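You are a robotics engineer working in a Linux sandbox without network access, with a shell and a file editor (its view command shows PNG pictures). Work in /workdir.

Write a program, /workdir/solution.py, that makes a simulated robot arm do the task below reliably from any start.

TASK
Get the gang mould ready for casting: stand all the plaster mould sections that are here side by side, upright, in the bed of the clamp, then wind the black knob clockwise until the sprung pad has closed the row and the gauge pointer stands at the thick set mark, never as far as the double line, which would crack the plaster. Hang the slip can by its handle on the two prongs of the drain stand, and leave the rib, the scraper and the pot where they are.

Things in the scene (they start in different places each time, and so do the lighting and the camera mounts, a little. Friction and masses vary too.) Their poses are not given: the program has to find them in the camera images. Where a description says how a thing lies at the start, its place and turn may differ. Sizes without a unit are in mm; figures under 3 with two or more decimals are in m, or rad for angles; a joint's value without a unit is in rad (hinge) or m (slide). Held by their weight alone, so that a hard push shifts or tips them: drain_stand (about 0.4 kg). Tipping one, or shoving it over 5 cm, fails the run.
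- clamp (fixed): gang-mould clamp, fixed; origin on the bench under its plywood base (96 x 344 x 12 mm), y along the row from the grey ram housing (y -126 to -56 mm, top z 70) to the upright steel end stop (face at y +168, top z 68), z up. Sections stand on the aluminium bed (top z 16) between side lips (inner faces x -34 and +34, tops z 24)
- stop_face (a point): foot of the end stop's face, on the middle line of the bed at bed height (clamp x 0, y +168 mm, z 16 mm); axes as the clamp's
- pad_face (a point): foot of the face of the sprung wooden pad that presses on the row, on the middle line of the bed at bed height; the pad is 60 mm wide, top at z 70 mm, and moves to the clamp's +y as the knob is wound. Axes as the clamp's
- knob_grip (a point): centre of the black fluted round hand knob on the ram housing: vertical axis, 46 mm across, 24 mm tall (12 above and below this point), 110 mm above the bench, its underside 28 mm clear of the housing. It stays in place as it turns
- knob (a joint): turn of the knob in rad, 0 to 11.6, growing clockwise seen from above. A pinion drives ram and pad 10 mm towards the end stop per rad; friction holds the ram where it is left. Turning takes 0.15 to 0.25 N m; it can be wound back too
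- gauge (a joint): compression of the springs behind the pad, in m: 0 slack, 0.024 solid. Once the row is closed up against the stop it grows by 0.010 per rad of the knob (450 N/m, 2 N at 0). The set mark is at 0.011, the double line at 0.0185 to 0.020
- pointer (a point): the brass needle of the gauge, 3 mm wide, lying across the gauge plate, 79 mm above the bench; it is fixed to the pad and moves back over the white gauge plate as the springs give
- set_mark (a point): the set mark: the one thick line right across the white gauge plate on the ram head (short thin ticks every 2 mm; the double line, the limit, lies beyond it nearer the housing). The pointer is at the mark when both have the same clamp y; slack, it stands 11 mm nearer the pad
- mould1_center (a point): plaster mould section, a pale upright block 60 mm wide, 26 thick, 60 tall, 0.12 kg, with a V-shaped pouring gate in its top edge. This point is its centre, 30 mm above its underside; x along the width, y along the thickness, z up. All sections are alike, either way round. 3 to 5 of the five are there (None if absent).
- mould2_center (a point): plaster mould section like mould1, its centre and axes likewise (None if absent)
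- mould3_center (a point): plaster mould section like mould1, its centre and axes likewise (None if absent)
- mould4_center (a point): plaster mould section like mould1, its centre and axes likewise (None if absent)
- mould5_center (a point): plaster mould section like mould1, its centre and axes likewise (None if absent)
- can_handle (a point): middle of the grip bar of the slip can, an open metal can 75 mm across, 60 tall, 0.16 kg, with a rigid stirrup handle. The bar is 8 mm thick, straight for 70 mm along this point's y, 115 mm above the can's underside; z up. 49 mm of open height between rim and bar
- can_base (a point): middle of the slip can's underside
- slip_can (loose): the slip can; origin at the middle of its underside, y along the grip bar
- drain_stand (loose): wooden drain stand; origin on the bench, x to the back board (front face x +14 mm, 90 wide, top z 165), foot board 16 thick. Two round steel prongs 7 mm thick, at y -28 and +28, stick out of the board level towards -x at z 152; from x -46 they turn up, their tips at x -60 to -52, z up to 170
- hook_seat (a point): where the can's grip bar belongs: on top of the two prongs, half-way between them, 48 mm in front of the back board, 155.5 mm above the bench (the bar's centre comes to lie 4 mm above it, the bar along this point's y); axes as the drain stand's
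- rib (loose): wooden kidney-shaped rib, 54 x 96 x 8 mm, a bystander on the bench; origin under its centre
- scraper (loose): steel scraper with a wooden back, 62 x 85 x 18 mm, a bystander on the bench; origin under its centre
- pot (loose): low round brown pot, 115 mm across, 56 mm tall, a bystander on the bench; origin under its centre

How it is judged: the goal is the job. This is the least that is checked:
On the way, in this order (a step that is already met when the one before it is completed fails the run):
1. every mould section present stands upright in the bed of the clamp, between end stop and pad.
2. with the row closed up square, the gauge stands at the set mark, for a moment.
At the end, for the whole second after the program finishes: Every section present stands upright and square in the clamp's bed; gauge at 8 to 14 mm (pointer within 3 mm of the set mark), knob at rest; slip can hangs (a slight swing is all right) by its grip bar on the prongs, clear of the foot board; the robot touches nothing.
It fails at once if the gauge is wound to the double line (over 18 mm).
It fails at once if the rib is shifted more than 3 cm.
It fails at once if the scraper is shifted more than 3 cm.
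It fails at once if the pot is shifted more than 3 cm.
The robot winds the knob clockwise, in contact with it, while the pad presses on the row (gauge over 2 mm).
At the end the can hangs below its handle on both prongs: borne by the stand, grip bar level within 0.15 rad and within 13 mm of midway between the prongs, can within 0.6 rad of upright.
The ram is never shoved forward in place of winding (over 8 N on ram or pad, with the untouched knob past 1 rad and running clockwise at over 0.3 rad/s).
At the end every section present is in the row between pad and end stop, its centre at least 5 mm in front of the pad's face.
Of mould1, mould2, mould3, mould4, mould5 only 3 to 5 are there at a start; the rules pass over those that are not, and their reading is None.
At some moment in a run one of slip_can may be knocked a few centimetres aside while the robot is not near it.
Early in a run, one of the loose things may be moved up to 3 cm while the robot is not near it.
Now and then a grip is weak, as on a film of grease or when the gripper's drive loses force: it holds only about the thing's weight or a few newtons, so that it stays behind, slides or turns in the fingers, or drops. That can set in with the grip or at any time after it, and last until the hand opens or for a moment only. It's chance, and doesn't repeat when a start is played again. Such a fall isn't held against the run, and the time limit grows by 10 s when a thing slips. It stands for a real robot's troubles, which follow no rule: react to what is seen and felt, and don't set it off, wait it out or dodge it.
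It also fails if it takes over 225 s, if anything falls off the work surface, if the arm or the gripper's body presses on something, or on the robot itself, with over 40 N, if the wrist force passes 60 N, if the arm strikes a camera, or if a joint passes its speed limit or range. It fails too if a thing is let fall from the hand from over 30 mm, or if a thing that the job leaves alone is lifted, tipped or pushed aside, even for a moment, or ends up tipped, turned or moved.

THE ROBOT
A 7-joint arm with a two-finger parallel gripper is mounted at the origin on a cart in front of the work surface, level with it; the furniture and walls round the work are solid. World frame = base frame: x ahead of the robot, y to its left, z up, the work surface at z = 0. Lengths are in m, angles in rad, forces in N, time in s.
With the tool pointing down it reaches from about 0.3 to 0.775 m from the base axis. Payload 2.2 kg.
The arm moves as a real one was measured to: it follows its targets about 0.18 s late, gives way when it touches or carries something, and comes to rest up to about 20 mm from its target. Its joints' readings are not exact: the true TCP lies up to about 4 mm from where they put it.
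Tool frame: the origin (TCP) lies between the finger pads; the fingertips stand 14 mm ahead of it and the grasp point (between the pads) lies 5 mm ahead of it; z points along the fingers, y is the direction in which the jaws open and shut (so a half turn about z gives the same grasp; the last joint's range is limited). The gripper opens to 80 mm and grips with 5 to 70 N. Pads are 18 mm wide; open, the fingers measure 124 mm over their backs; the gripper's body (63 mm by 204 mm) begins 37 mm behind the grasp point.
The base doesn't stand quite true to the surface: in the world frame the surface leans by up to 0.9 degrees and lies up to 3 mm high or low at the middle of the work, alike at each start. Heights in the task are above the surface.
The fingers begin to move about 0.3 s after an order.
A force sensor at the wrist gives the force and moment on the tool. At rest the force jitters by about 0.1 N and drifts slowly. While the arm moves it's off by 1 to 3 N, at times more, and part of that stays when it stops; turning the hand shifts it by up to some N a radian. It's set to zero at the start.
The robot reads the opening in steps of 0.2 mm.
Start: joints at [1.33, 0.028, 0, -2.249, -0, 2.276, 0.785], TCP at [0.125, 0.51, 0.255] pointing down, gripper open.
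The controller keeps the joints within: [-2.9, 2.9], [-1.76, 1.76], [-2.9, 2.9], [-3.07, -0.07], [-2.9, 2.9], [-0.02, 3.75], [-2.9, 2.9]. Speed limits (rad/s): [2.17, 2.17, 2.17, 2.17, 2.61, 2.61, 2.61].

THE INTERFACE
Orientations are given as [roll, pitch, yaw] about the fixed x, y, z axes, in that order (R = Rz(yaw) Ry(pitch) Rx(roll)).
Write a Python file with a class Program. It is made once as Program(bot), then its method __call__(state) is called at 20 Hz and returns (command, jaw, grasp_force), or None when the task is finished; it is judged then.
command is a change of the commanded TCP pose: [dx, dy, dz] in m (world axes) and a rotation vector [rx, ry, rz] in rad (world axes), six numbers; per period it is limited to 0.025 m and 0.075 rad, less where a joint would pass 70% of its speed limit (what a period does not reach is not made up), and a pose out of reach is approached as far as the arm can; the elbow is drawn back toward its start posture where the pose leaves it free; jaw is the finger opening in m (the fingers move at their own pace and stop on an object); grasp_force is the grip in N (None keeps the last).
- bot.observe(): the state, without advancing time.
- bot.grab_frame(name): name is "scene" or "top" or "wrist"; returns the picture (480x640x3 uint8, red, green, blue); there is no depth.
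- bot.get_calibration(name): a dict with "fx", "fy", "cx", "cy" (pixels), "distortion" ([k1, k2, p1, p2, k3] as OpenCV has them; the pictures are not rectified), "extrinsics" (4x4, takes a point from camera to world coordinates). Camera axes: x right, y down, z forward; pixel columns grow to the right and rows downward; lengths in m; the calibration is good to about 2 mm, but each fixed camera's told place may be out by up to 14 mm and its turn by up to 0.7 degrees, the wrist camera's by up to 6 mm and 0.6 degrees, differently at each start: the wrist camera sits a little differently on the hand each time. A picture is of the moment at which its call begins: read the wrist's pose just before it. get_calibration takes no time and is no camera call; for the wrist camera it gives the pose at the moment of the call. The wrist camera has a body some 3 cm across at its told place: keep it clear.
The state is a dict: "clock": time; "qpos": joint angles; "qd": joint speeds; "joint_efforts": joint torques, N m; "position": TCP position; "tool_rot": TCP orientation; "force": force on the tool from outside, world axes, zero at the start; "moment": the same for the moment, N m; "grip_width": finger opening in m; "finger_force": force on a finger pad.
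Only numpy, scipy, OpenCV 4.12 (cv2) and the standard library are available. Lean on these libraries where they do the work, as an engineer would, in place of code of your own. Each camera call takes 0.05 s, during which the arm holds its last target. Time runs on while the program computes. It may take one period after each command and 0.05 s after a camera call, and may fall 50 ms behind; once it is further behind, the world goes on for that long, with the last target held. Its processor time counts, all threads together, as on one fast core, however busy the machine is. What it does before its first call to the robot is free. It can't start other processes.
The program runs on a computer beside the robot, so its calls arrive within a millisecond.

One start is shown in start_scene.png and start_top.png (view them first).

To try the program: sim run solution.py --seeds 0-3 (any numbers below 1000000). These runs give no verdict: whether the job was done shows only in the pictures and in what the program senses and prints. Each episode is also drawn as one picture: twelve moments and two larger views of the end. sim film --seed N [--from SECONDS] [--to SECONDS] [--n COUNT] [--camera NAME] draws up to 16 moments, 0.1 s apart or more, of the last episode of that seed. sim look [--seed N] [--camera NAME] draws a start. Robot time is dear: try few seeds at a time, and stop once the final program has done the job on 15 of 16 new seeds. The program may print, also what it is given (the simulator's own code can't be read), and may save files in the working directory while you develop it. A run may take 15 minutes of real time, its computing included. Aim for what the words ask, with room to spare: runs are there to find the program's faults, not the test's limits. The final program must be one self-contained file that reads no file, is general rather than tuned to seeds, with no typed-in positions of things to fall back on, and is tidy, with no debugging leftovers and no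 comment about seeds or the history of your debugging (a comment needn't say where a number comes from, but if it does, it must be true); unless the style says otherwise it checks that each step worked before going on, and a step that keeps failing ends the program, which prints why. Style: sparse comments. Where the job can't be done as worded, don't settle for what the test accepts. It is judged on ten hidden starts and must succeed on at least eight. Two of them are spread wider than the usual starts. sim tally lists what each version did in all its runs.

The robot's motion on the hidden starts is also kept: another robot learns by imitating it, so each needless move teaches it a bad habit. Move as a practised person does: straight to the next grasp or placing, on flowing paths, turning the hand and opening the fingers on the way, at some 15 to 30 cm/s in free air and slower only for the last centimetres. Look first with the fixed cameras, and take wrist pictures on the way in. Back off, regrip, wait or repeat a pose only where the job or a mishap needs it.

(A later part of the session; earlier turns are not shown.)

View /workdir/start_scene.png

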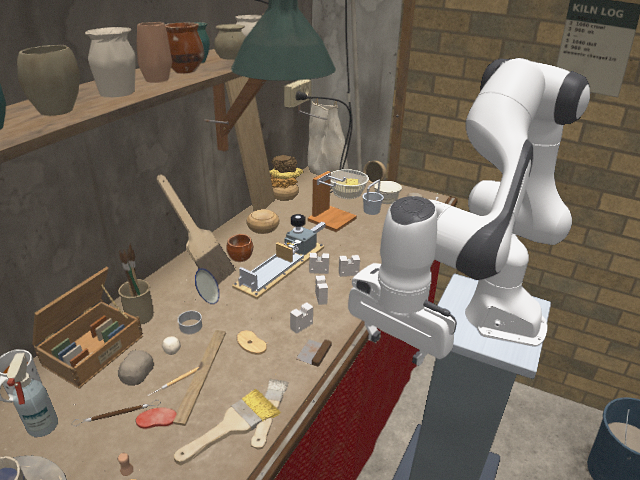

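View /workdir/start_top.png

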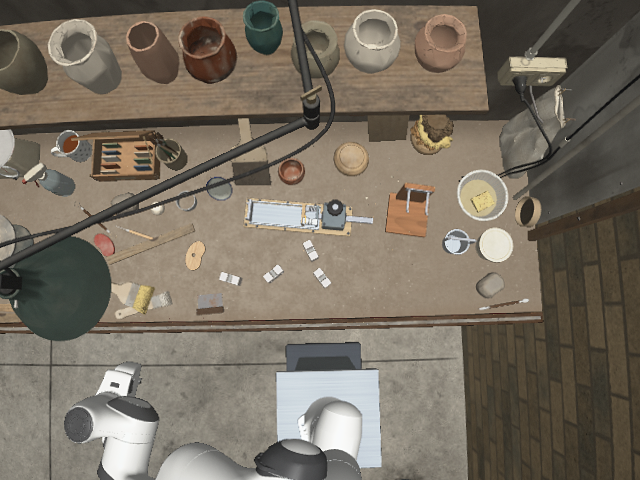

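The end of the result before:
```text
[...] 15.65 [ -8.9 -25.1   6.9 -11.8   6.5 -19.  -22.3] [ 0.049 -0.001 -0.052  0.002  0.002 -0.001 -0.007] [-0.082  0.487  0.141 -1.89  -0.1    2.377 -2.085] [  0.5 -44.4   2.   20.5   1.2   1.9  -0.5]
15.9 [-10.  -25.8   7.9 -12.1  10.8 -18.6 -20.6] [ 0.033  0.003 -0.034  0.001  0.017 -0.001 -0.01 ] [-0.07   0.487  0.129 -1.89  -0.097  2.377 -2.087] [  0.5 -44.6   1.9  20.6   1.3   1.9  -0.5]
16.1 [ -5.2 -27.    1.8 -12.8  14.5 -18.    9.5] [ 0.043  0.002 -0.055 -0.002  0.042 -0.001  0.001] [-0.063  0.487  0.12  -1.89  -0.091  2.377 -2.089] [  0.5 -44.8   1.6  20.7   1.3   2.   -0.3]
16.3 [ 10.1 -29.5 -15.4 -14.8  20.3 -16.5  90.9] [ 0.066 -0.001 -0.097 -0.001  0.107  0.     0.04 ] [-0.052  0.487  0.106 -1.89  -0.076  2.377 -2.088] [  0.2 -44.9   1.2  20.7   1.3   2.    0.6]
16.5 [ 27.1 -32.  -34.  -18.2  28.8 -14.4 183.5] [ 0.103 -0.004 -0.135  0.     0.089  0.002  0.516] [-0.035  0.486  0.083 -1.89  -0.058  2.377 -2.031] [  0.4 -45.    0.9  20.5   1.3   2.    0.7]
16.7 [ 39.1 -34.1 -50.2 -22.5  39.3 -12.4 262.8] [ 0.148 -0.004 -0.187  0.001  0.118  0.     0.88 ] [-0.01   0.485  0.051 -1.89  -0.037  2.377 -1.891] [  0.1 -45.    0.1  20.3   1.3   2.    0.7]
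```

```bash
cd /workdir; cat > dev/m3.py <<'E'
import cv2,numpy as np,pickle
ims=[]
for k in range(12):
    d=pickle.load(open(f'data/start{k}.pkl','rb'))
    im=d['wrist'][1][...,::-1]
    ims.append(cv2.resize(np.hstack([im[320:,20:170],im[320:,350:500]]),None,fx=2,fy=2,interpolation=cv2.INTER_CUBIC))
cv2.imwrite('dev/m.png',np.vstack([np.hstack(ims[i:i+3]) for i in (0,3,6,9)]))
log,pics=pickle.load(open('data/p1.pkl','rb'))
im=pics[1][2][...,::-1]
o=np.hstack([im[335:455,40:160],im[335:455,365:485]]).astype('f4')
o=(255*(o/255)**.6).astype('u1')
cv2.imwrite('dev/m0.png',cv2.resize(o,None,fx=7,fy=7,interpolation=cv2.INTER_CUBIC))
E
python3 dev/m3.py
```

View /workdir/dev/m.png

View /workdir/dev/m0.png

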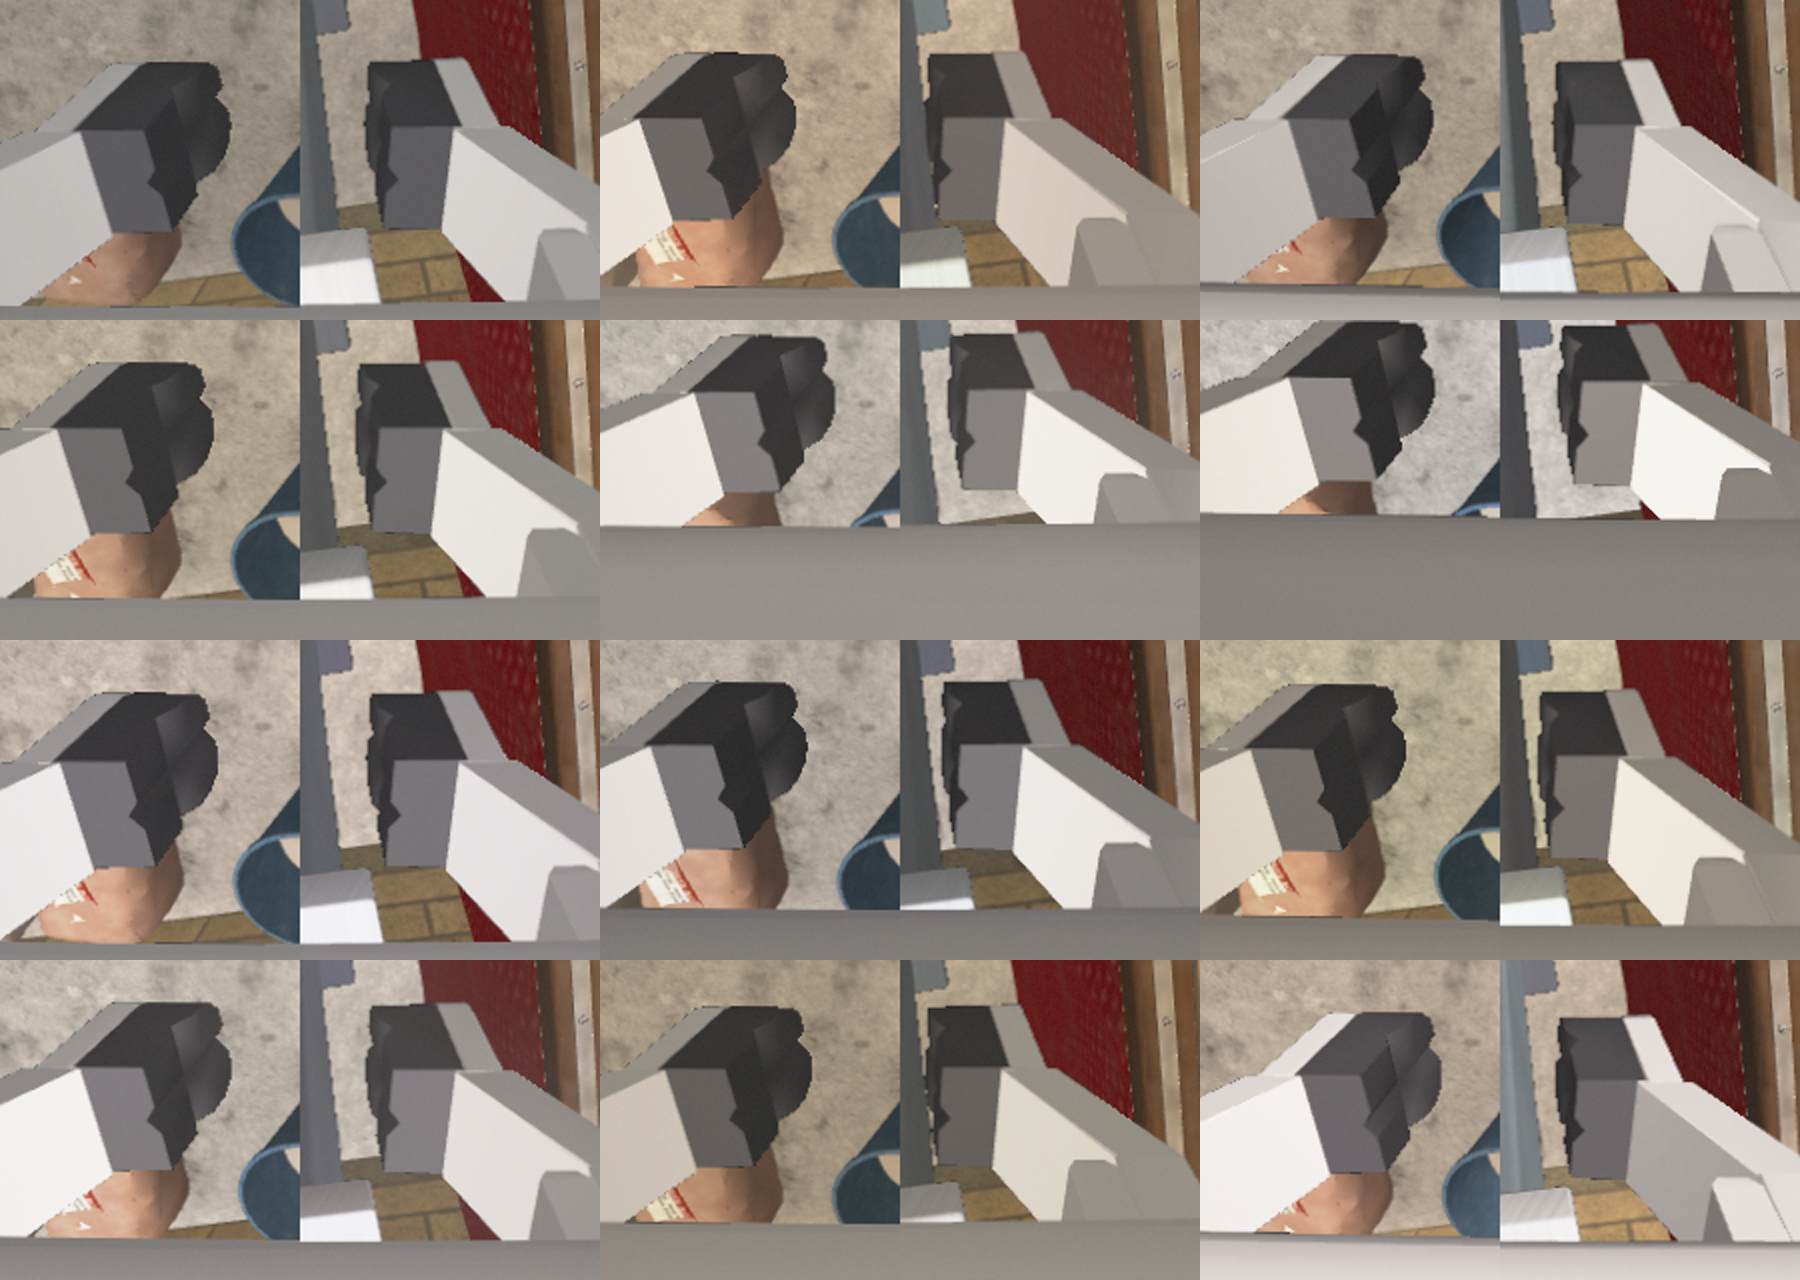

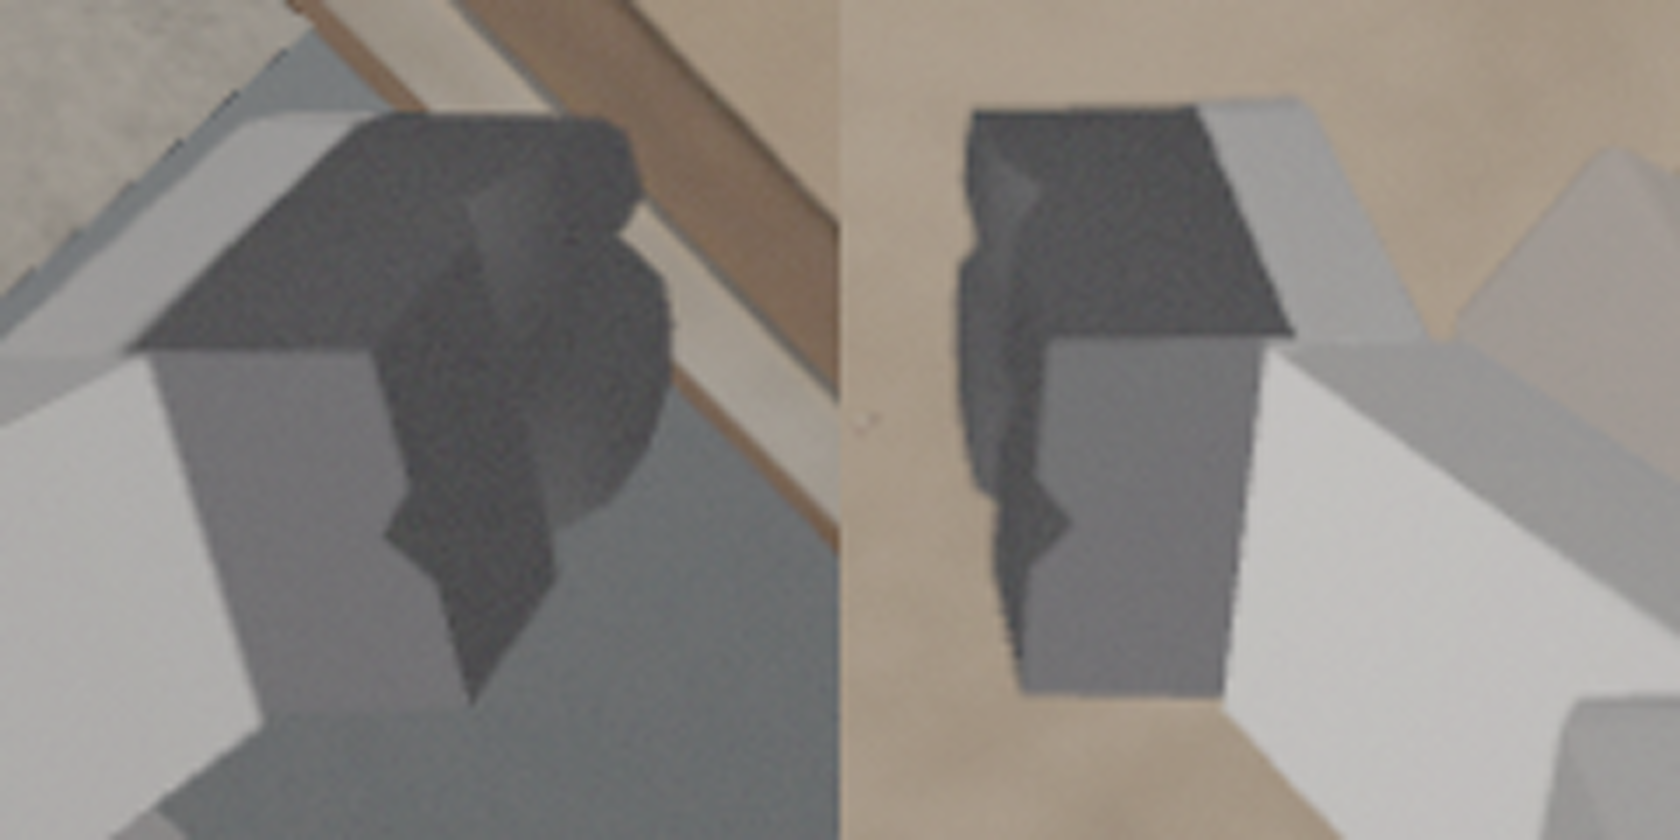

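```bash
cd /workdir; cat > dev/vis0.py <<'E'
import numpy as np, cv2, pickle
from scipy.spatial.transform import Rotation as R
from scipy.optimize import least_squares
np.set_printoptions(precision=4,suppress=True,linewidth=220)
def pose(p=(0,0,0),r=(0,0,0)):
    T=np.eye(4);T[:3,:3]=cv2.Rodrigues(np.array(r,float))[0];T[:3,3]=p;return T
def tool(st):
    T=np.eye(4);T[:3,:3]=R.from_euler('xyz',st['tool_rot']).as_matrix();T[:3,3]=st['position'];return T
def ap(T,P): return P@T[:3,:3].T+T[:3,3]
def KK(c): return np.array([[c['fx'],0,c['cx']],[0,c['fy'],c['cy']],[0,0,1]])
def proj(K,T,P):
    Q=ap(T,P)@K.T;return Q[...,:2]/Q[...,2:]
def search(g,uv,n,sign,r):
    s=np.arange(-r-1,r+1.01,.5)
    m=(uv[:,None]+n[:,None]*s[None,:,None]).astype('f4')
    v=cv2.remap(g,m,None,cv2.INTER_LINEAR)
    d=v[:,2:]-v[:,:-2];s=s[1:-1]
    d=np.where(sign[:,None]==0,abs(d),d*sign[:,None])
    k=np.clip(np.argmax(d,1),1,len(s)-2);i=np.arange(len(k))
    a,b,c=d[i,k-1],d[i,k],d[i,k+1]
    off=s[k]+.5*np.clip(.5*(a-c)/np.minimum(a-2*b+c,-1e-6),-1,1)
    return uv+n*off[:,None],b
E
cat > dev/fing.py <<'E'
import sys;sys.path.insert(0,'dev');from vis0 import *
D=[pickle.load(open(f'data/start{k}.pkl','rb')) for k in range(24)]
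c=D[0]['wrist'][0];K=KK(c);X0=np.linalg.inv(tool(D[0]['state']))@c['extrinsics']
def model(s,w):
    hx,z0,z1,yi,yo=s;P=[];Tn=[];S=[]
    for e in (1,-1):
        i,o=e*(w/2+yi),e*(w/2+yo)
        for a,b,sg in [((hx,i,z1),(hx,o,z1),e),((hx,i,z0),(hx,o,z0),-e),((hx,o,z1),(hx,o,z0),e),((hx,o,z0),(-hx,o,z0),e),((hx,i,z0),(hx*.3,i,z0),e)]:
            a,b=np.array(a),np.array(b)
            for u in np.linspace(.2,.8,6):P.append(a+(b-a)*u);Tn.append((b-a)/np.linalg.norm(b-a));S.append(sg)
    return np.array(P),np.array(Tn),np.array(S)
s=np.array([.009,-.004,.014,.002,.010])
G=[np.log(cv2.GaussianBlur(cv2.undistort(d['wrist'][1],K,c['distortion']).astype('f4').mean(2),(0,0),.7)+20) for d in D]
Ws=[d['state']['grip_width'] for d in D];print(Ws)
def cam(x): return np.linalg.inv(pose(x[:3])@X0@pose(r=x[3:]))
def geo(x,s,w):
    P,Tn,S=model(s,w);T=cam(x);uv=proj(K,T,P);t=proj(K,T,P+Tn*1e-3)-uv;t/=np.linalg.norm(t,axis=1)[:,None]
    return P,uv,np.c_[t[:,1],-t[:,0]],S
xs=[]
for g,w in zip(G,Ws):
    best=(-9,0)
    P,uv,n,S=geo(np.zeros(6),s,.08)
    gx,gy=cv2.Sobel(g,-1,1,0)/8,cv2.Sobel(g,-1,0,1)/8
    gx,gy=[cv2.GaussianBlur(a,(0,0),1.5) for a in (gx,gy)]
    grid=np.stack(np.meshgrid(*[np.arange(-.008,.0081,.0007)]*3),-1).reshape(-1,3)
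    U=proj(K,cam(np.zeros(6)),P[None]-grid[:,None]).astype('f4')
    sc=np.clip((cv2.remap(gx,U,None,1)*n[:,0]+cv2.remap(gy,U,None,1)*n[:,1])*S,-.05,.08).mean(1)
    xs.append(np.r_[grid[sc.argmax()],0,0,0])
xs=np.array(xs)
sig=np.array([.003]*3+[.005]*3)
for r in (4,3,2,2):
    obs=[]
    for g,x in zip(G,xs):
        P,uv,n,S=geo(x,s,.08);m,b=search(g,uv,n,S,r);obs.append((m,n,b>.03))
    def res(v):
        s=v[:5];x=v[5:].reshape(-1,6);P=model(s,.08)[0]
        return np.concatenate([((proj(K,cam(xx),P)-m)*n).sum(1)*ok for xx,(m,n,ok) in zip(x,obs)]+[(x/sig).ravel()*.7])
    o=least_squares(res,np.r_[s,xs.ravel()],loss='soft_l1',f_scale=.7,x_scale=1e-3,max_nfev=10);s=o.x[:5];xs=o.x[5:].reshape(-1,6)
    print(s*1000,np.median(abs(o.fun)))
print(xs*1000,xs.mean(0)*1000,xs.std(0)*1000)
pickle.dump((s,xs),open('data/fing.pkl','wb'))
ims=[]
for d,x in list(zip(D,xs))[:6]:
    im=cv2.resize(cv2.undistort(d['wrist'][1],K,c['distortion'])[...,::-1],None,fx=3,fy=3,interpolation=cv2.INTER_CUBIC)
    for p in geo(x,s,.08)[1]: cv2.circle(im,tuple((p*3+1).round().astype(int)),1,(0,255,0),-1)
    ims.append(np.hstack([im[960:,60:510],im[960:,1050:1500]]))
cv2.imwrite('dev/m.png',np.vstack([np.hstack(ims[i:i+2]) for i in (0,2,4)]))
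E
time python3 dev/fing.py
```

View /workdir/dev/m.png

```text
[0.08058499999999999, 0.08058499999999999, 0.08058499999999999, 0.08058499999999999, 0.08058499999999999, 0.08058499999999999, 0.08058499999999999, 0.08058499999999999, 0.08058499999999999, 0.08058499999999999, 0.08058499999999999, 0.08058499999999999, 0.08058499999999999, 0.08058499999999999, 0.08058499999999999, 0.08058499999999999, 0.08058499999999999, 0.08058499999999999, 0.08058499999999999, 0.08058499999999999, 0.08058499999999999, 0.08058499999999999, 0.08058499999999999, 0.08058499999999999]
[ 8.5672 -3.4423 12.0357  1.6108 10.5714] 0.28245692701538566
[ 9.1238 -5.6625  8.1862  0.1269  8.8631] 0.3268327642623342
[ 29.7759 -30.6435 -21.6915 -13.837   -8.0556] 0.27176253838849174
[ 6.4735 -4.9446  9.1216  0.4713  9.4933] 0.18667477388460724
[[ 1.8889 -2.195   0.6216 -3.2985  3.9529  5.1757]
 [ 0.9712  3.9586 -0.6158 -0.5055  2.5289  2.0359]
 [ 3.6459 -0.7247 -2.0078 -4.2223 -1.2501 -7.585 ]
 [-1.8689 -0.4697  0.9001 -0.9046  3.1591  1.1604]
 [-2.322   0.1133 -6.5165  0.6091  1.5026  5.8886]
 [-5.3905 -1.5574 -4.6136  0.8829  1.3466 -4.362 ]
 [-1.4643 -2.0066  2.6635  0.0141  3.065   2.5138]
 [-1.4983  1.9723 -0.6849  2.4507  1.2779  3.5451]
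 [ 0.3883  1.6891 -0.61   -0.7309  3.8101 -9.7928]
 [-0.5827 -2.2071  0.2931 -5.8453 -0.0421 -0.963 ]
 [ 2.551   3.6849 -4.1041 -3.6056  2.3494  3.5169]
 [ 3.6847 -0.9944 -3.3136 -1.999  -3.4852 -3.8523]
 [-3.5433  0.1571  2.0617 -0.3936  2.0806 -1.6223]
 [-0.3526 -2.7332  1.4874 -8.3057 -1.1879 -3.8152]
 [ 1.9402 -1.4378  0.2372 -9.3508  0.9193  0.9669]
 [-2.9216  5.0371  1.858   1.4735  3.5659 -0.4382]
 [ 1.683   1.1745  1.7768 -1.5664 -0.5169 -4.1601]
 [-4.9337  1.2247  1.937  -0.4697 -1.7582 -7.6312]
 [ 1.8856 -0.9848  2.7413 -0.5195  0.2637 -5.2335]
 [ 1.0234  2.8546 -1.1376 -6.7754  2.0404 -6.6584]
 [-1.9982 -0.1863  0.5661  0.3104  1.3675  2.6135]
 [-2.8535  0.2436 -0.2581 -3.6428 -0.4042 -1.2601]
 [ 1.387  -0.4554 -3.6265 -0.6158  0.9553  3.2376]
 [-0.4649  0.0175  3.4091 -0.886  -4.2508 -4.0461]] [-0.3811  0.2573 -0.289  -1.9957  0.8871 -1.2819] [2.4854 2.0364 2.5335 2.9943 2.1396 4.3198]

real	0m7.037s
user	0m16.542s
sys	0m0.372s
```

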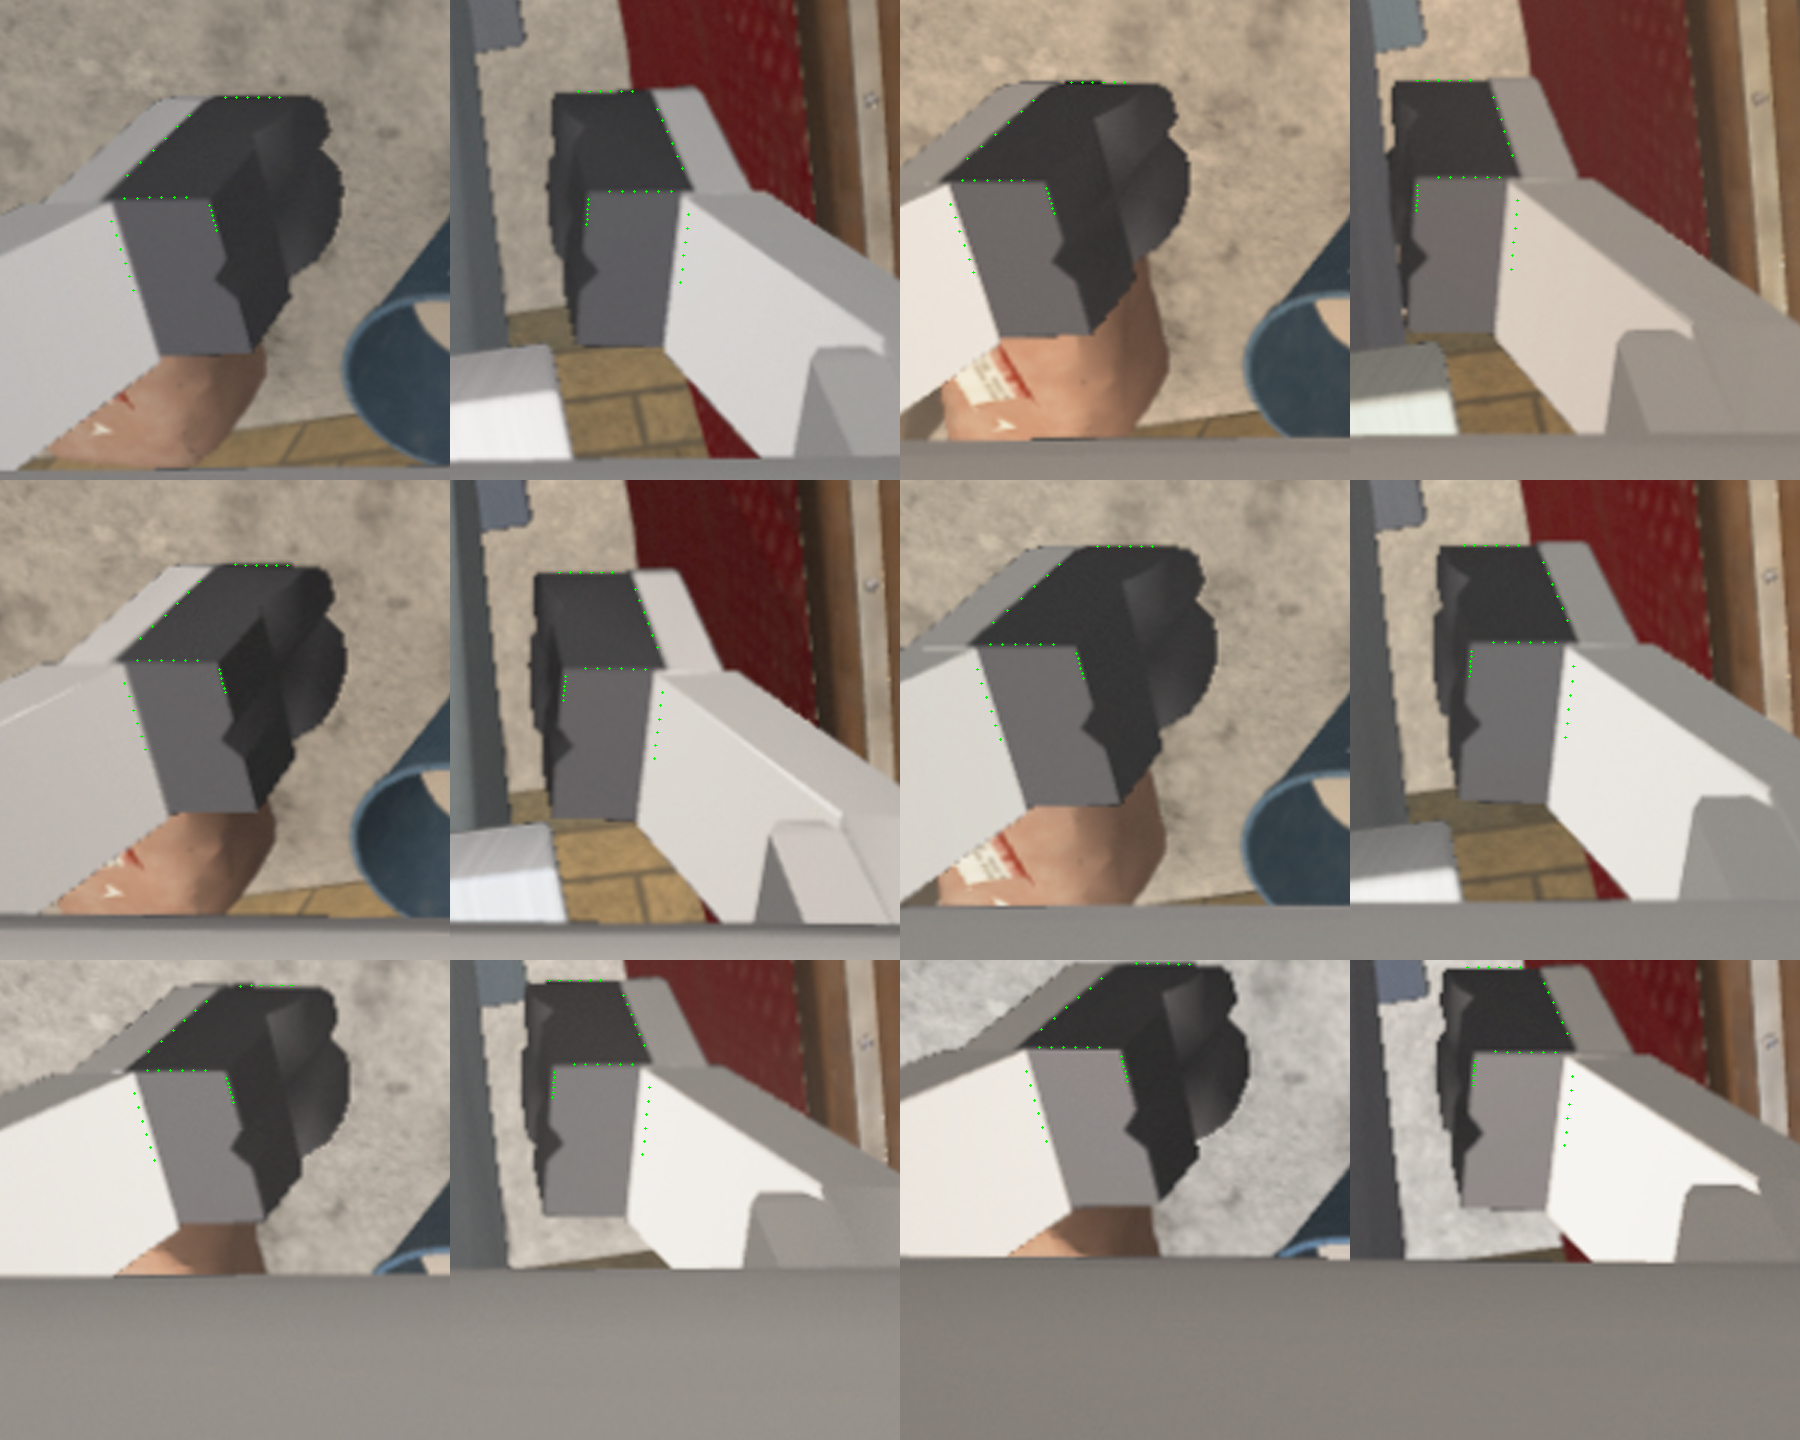

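```bash
cd /workdir; python3 - <<'E'
s=open('dev/fing.py').read()
s=s.replace("hx,z0,z1,yi,yo=s;","hx,z0,z1,yi,yo,ym=s;")
s=s.replace("((hx,o,z0),(-hx,o,z0),e),","((hx,e*(w/2+ym),z0),(-hx,e*(w/2+ym),z0),e),((-hx,i,z0),(-hx,o,z0),0),")
s=s.replace("s=np.array([.009,-.004,.014,.002,.010])","s=np.array([.0087,-.0035,.012,.0015,.0105,.0095])")
s=s.replace("v[:5]","v[:6]").replace("v[5:]","v[6:]").replace("o.x[:5]","o.x[:6]").replace("o.x[5:]","o.x[6:]")
s=s.replace("+[(x/sig).ravel()*.7])","+[(x/sig).ravel()*.5,x.mean(0)/sig*10,[(s[0]-.0088)/.001]])").replace("(4,3,2,2)","(5,4,3,2,2)").replace("loss='soft_l1',f_scale=.7,","loss='soft_l1',f_scale=1,").replace("max_nfev=10","max_nfev=25")
open('dev/fing.py','w').write(s)
E
OMP_NUM_THREADS=1 python3 dev/fing.py
cat > dev/ortho.py <<'E'
import sys;sys.path.insert(0,'dev');from vis0 import *
log,pics=pickle.load(open('data/p1.pkl','rb'))
s,xs=pickle.load(open('data/fing.pkl','rb'));x=xs[0]
K=KK(pics[0][1]);V=[]
for st,c,im in pics:
    T=tool(st);X0=np.linalg.inv(T)@c['extrinsics']
    V.append((cv2.undistort(im,K,c['distortion']),T@pose(x[:3])@X0@pose(r=x[3:])))
def ortho(v,F,z,x0,x1,y0,y1,res):
    M=np.linalg.inv(v[1])@F
    H=K@M[:3]@np.array([[res,0,x0],[0,-res,y1],[0,0,z],[0,0,1]])
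    return cv2.warpPerspective(v[0],H,(round((x1-x0)/res),round((y1-y0)/res)),flags=cv2.WARP_INVERSE_MAP|cv2.INTER_CUBIC)
if __name__=='__main__':
    F=pose([.635,.06,0],[0,0,-.16])
    cv2.imwrite('dev/m0.png',np.hstack([ortho(V[i],F,.013,-.07,.07,-.2,.22,.0004) for i in (2,3,4,5,6)])[...,::-1])
E
python3 dev/ortho.py
```

View /workdir/dev/m0.png

```text
[0.08058499999999999, 0.08058499999999999, 0.08058499999999999, 0.08058499999999999, 0.08058499999999999, 0.08058499999999999, 0.08058499999999999, 0.08058499999999999, 0.08058499999999999, 0.08058499999999999, 0.08058499999999999, 0.08058499999999999, 0.08058499999999999, 0.08058499999999999, 0.08058499999999999, 0.08058499999999999, 0.08058499999999999, 0.08058499999999999, 0.08058499999999999, 0.08058499999999999, 0.08058499999999999, 0.08058499999999999, 0.08058499999999999, 0.08058499999999999]
[ 8.7325 -6.4735  7.3329 -0.8657  8.3039  7.3865] 0.255740988643965
[ 8.7366 -6.4789  7.3348 -0.864   8.3004  7.3856] 0.25267739370350967
[ 8.7333 -6.4806  7.3385 -0.864   8.3063  7.3876] 0.25102695685103255
[ 8.7346 -6.4738  7.3404 -0.8633  8.3022  7.3861] 0.2562568653369813
[ 8.7302 -6.4759  7.3419 -0.8655  8.3034  7.3856] 0.24920725161540402
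[[ 2.2446 -2.7586  0.8999 -0.1912  4.3759  5.2825]
 [ 1.462   3.1359 -0.3679  1.7713  4.8075  2.2578]
 [ 3.2514 -0.1768 -1.6767  4.5987 -9.6359 -5.0871]
 [-1.1212 -1.4576  1.1993 -0.7641  7.2831  0.3342]
 [-1.6154 -0.6131 -6.0389  1.2093  3.4686  5.8837]
 [-4.7005 -1.8819 -4.0306  1.6595 -0.0008 -3.9927]
 [-0.8184 -2.8315  2.86    1.0797  6.4328  2.4813]
 [-1.2511  1.3971 -0.5739  7.9037  1.7427  4.1286]
 [ 0.6755  1.3878 -0.1841  1.9448  1.6462 -8.3001]
 [-0.0531 -2.7589  0.6788 -4.786   0.7358 -0.3563]
 [ 3.0952  2.5813 -3.8481 -1.7122  6.7527  3.1815]
 [ 3.8824 -0.8018 -2.9221  1.3571 -8.8542 -1.7218]
 [-2.9862 -1.022   2.1366  2.9958  7.8137 -2.4036]
 [-0.0067 -2.9765  1.7772 -5.2222 -2.4921 -2.7928]
 [ 2.426  -2.5361  0.4763 -7.4811  5.9047  0.0186]
 [-2.5615  3.9171  1.7364  7.565   8.0768 -1.4788]
 [ 2.2901  0.3365  2.0368 -0.8301  2.1491 -4.4493]
 [-4.2978  0.354   2.1649  1.6241  1.1872 -7.7845]
 [ 2.3142 -1.4248  3.015   1.5752 -0.2295 -5.0326]
 [ 1.5352  2.1345 -0.6161 -6.4079  2.1309 -6.4301]
 [-1.7056 -1.2235  0.5672  6.2984  5.4414  1.908 ]
 [-2.4997  0.0649  0.0766  0.0649 -3.2053 -0.0485]
 [ 2.0486 -1.0243 -2.9959 -1.8986  1.8184  3.6348]
 [ 0.1311 -1.0196  3.5085  1.2795 -0.0012 -5.07  ]] [ 0.0725 -0.3832 -0.005   0.5681  1.9729 -1.0765] [2.39   1.9246 2.4251 3.8606 4.5626 4.0437]
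```

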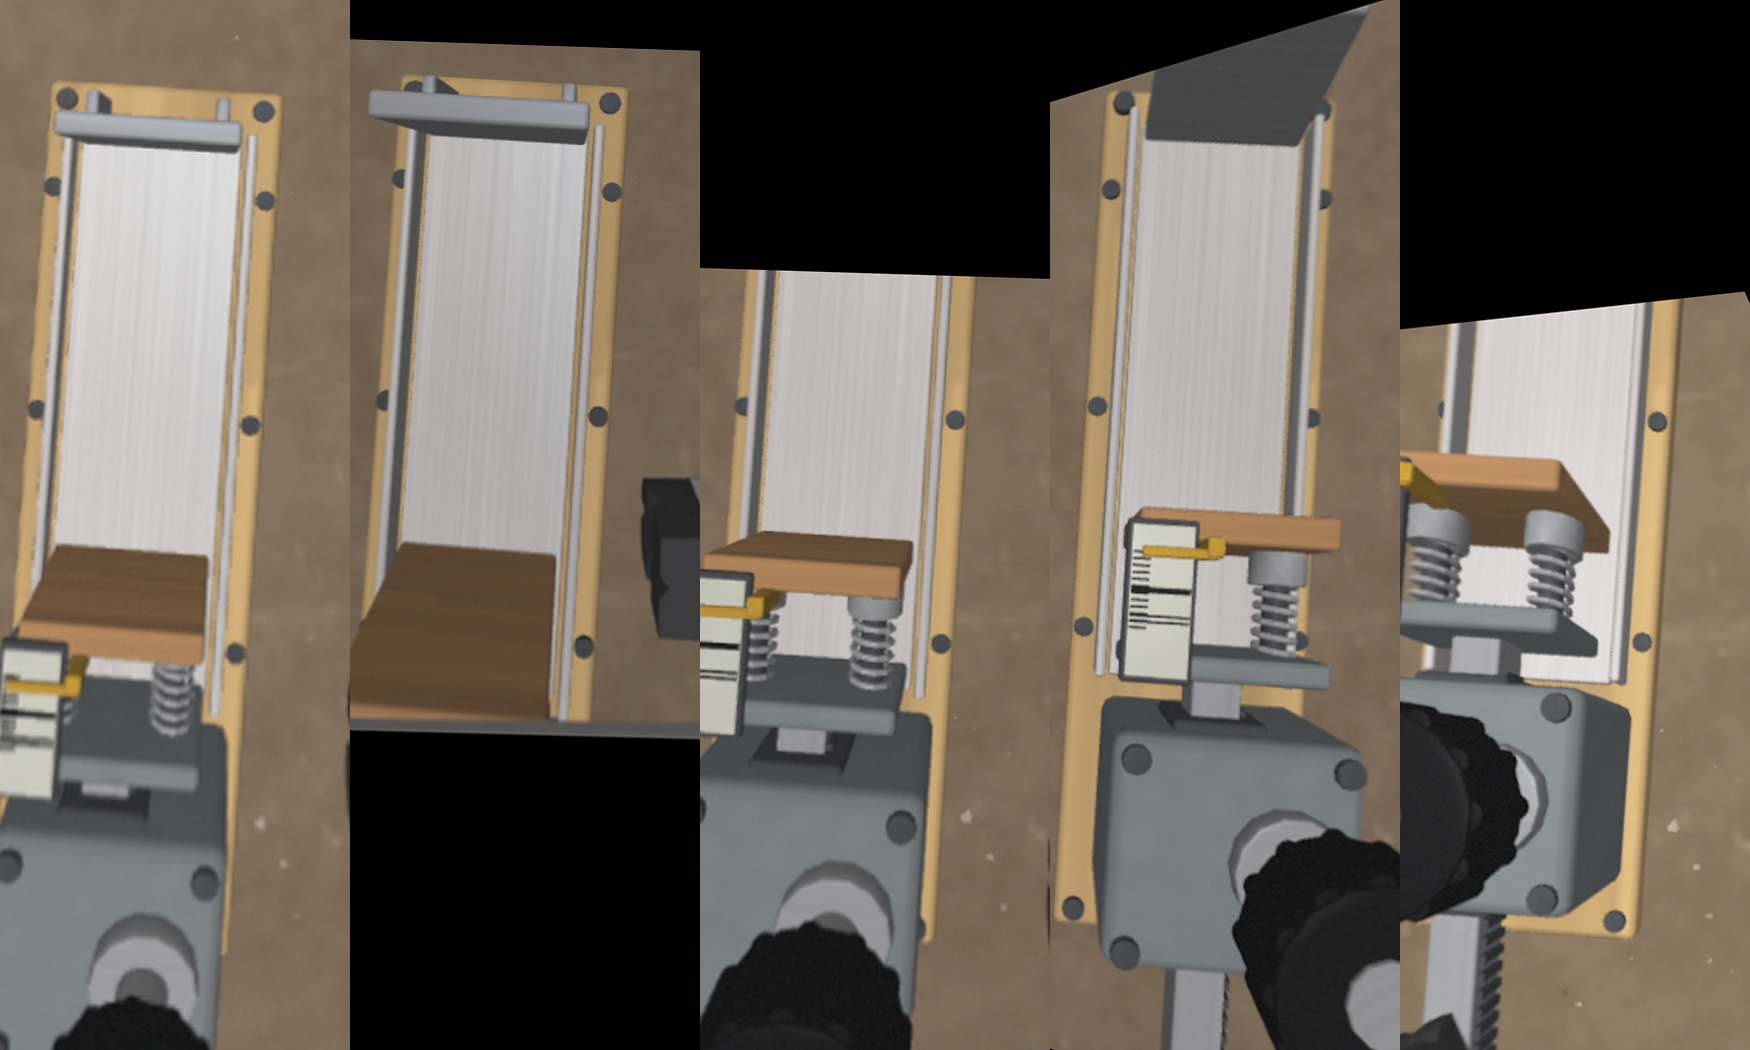

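```bash
cd /workdir; cat > dev/ba.py <<'E'
import sys;sys.path.insert(0,'dev');from ortho import *
def screws(g):
    a,b,z,y0,y1,y2,y3,y4,hx,hy0,hy1,hz=g
    return np.array([(s*xx,y,zz) for s in (-1,1) for xx,y,zz in [(a,y0,z),(b,y1,z),(b,y2,z),(b,y3,z),(a,y4,z),(hx,hy0,hz),(hx,hy1,hz)]])
g=np.array([.040,.043,.0135,.184,.148,.058,-.032,-.144,.029,-.064,-.118,.071])
F0=pose([.635,.06,0],[0,0,-.16])@pose([-.0038,.178,0],[0,0,-.056])@pose([0,-.184,0])
obs=[]
ims=[]
for i in (0,1,2,3,4,5,6,7):
    im,T=V[i];vis=im.copy()
    for j,p in enumerate(screws(g)):
        o=ortho(V[i],F0@pose(p),0,-.012,.012,-.012,.012,.00025).astype('f4')
        if o.min()==0 and (o.sum(2)==0).mean()>.02: continue
        yy,xx=np.mgrid[-20:21,-20:21];t=(np.hypot(xx,yy)>14.5).astype('f4')
        r=cv2.matchTemplate(o.mean(2),t,cv2.TM_CCOEFF_NORMED);_,m,_,l=cv2.minMaxLoc(r)
        if m>.8:
            w=ap(F0,p+[(l[0]+20)*.00025-.012,.012-(l[1]+20)*.00025,0]);uv=proj(K,np.linalg.inv(T),w);obs.append((i,j,uv))
            cv2.circle(vis,tuple(uv.round().astype(int)),8,(0,255,0))
    ims.append(vis)
print(len(obs))
cv2.imwrite('dev/m.png',np.vstack([np.hstack(ims[i:i+2]) for i in (0,2,4,6)])[...,::-1])
X0=np.linalg.inv(tool(pics[0][0]))@pics[0][1]['extrinsics']
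for free in (0,1):
    def res(v):
        F=F0@pose(v[:3],v[3:6]);S=screws(v[6:18]);h=v[18:]
        r=[proj(K,np.linalg.inv(tool(pics[i][0])@pose(h[:3])@X0@pose(r=h[3:]))@F,S[j])-uv for i,j,uv in obs]
        return np.r_[np.ravel(r),(h-x)/(.02 if free else 1e-6),(v[8]-.0135)/1e-5,(v[9]-.184)/1e-5]
    o=least_squares(res,np.r_[np.zeros(6),g,x],x_scale=1e-3,loss='soft_l1')
    print(o.x[:6]*1e3,'\n',o.x[6:18]*1e3,'\n',o.x[18:]*1e3,x*1e3,np.sqrt(np.mean(o.fun**2)))
# per-view poses
def res(v):
    S=screws(v[:12]);h=v[12:].reshape(-1,6)
    r=[proj(K,np.linalg.inv(V[i][1])@F0@pose(h[i,:3],h[i,3:]),S[j])-uv for i,j,uv in obs]
    return np.r_[np.ravel(r),(h/[.01,.01,.01,.02,.02,.02]).ravel(),(v[2]-.0135)/1e-5,(v[3]-.184)/1e-5,(v[7]+.144)/1e-4]
o=least_squares(res,np.r_[g,np.zeros(48)],x_scale=1e-3,loss='soft_l1');print(o.x[:12]*1e3,o.x[12:].reshape(-1,6)*1e3,np.sqrt(np.mean(o.fun**2)))
Fs=[F0@pose(h[:3],h[3:]) for h in o.x[12:].reshape(-1,6)]
pickle.dump(Fs,open('data/Fs.pkl','wb'))
E
python3 dev/ba.py
```

```text
16
[ -0.6051  -0.6109  -1.7908 -24.7601 -28.6662   4.8473] 
 [  39.9997   42.8519   13.5     184.      151.2156   60.1378  -29.3263 -144.       29.      -64.     -118.       71.    ] 
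 [ 2.2447 -2.7586  0.8999 -0.1912  4.3759  5.2825] [ 2.2446 -2.7586  0.8999 -0.1912  4.3759  5.2825] 3.0502324750905556
[  10.4099 -722.7562    1.2343   -6.2443  -55.6597   13.9917] 
 [  39.9999   42.5256   13.5     184.      874.512   785.0254  694.4991 -144.       29.      -64.     -118.       71.    ] 
 [ -1.0862  -1.4884  -0.4448  24.9744   1.0641 -19.0313] [ 2.2446 -2.7586  0.8999 -0.1912  4.3759  5.2825] 0.5943310866647948
[  22.1898   42.4504   13.5     184.      149.1075   60.5755  -29.3496 -144.       55.7902   -6.6366  -56.9518   86.8856] [[ -3.4713  -4.367    0.7692  -0.6675  -0.0477   2.0615]
 [ -5.0311  -1.0517  -1.0209  -2.5243  -0.4156   3.4913]
 [ -2.3919  -0.6014   3.7478  -0.0961  -0.7218  -8.7714]
 [ -3.0921   2.6753   1.6865   0.7365  -0.4425  -4.5069]
 [ -0.1579   0.0081  -0.9569   0.1835   0.1532  -6.7578]
 [  1.8756   1.4009  -4.0157  -3.5116  -0.533   -5.7125]
 [ -0.4966   1.6665  -3.9607  -4.3394   0.5989 -10.5704]
 [ -0.      -0.      -0.      -0.       0.      -0.    ]] 0.17144524195546687
```

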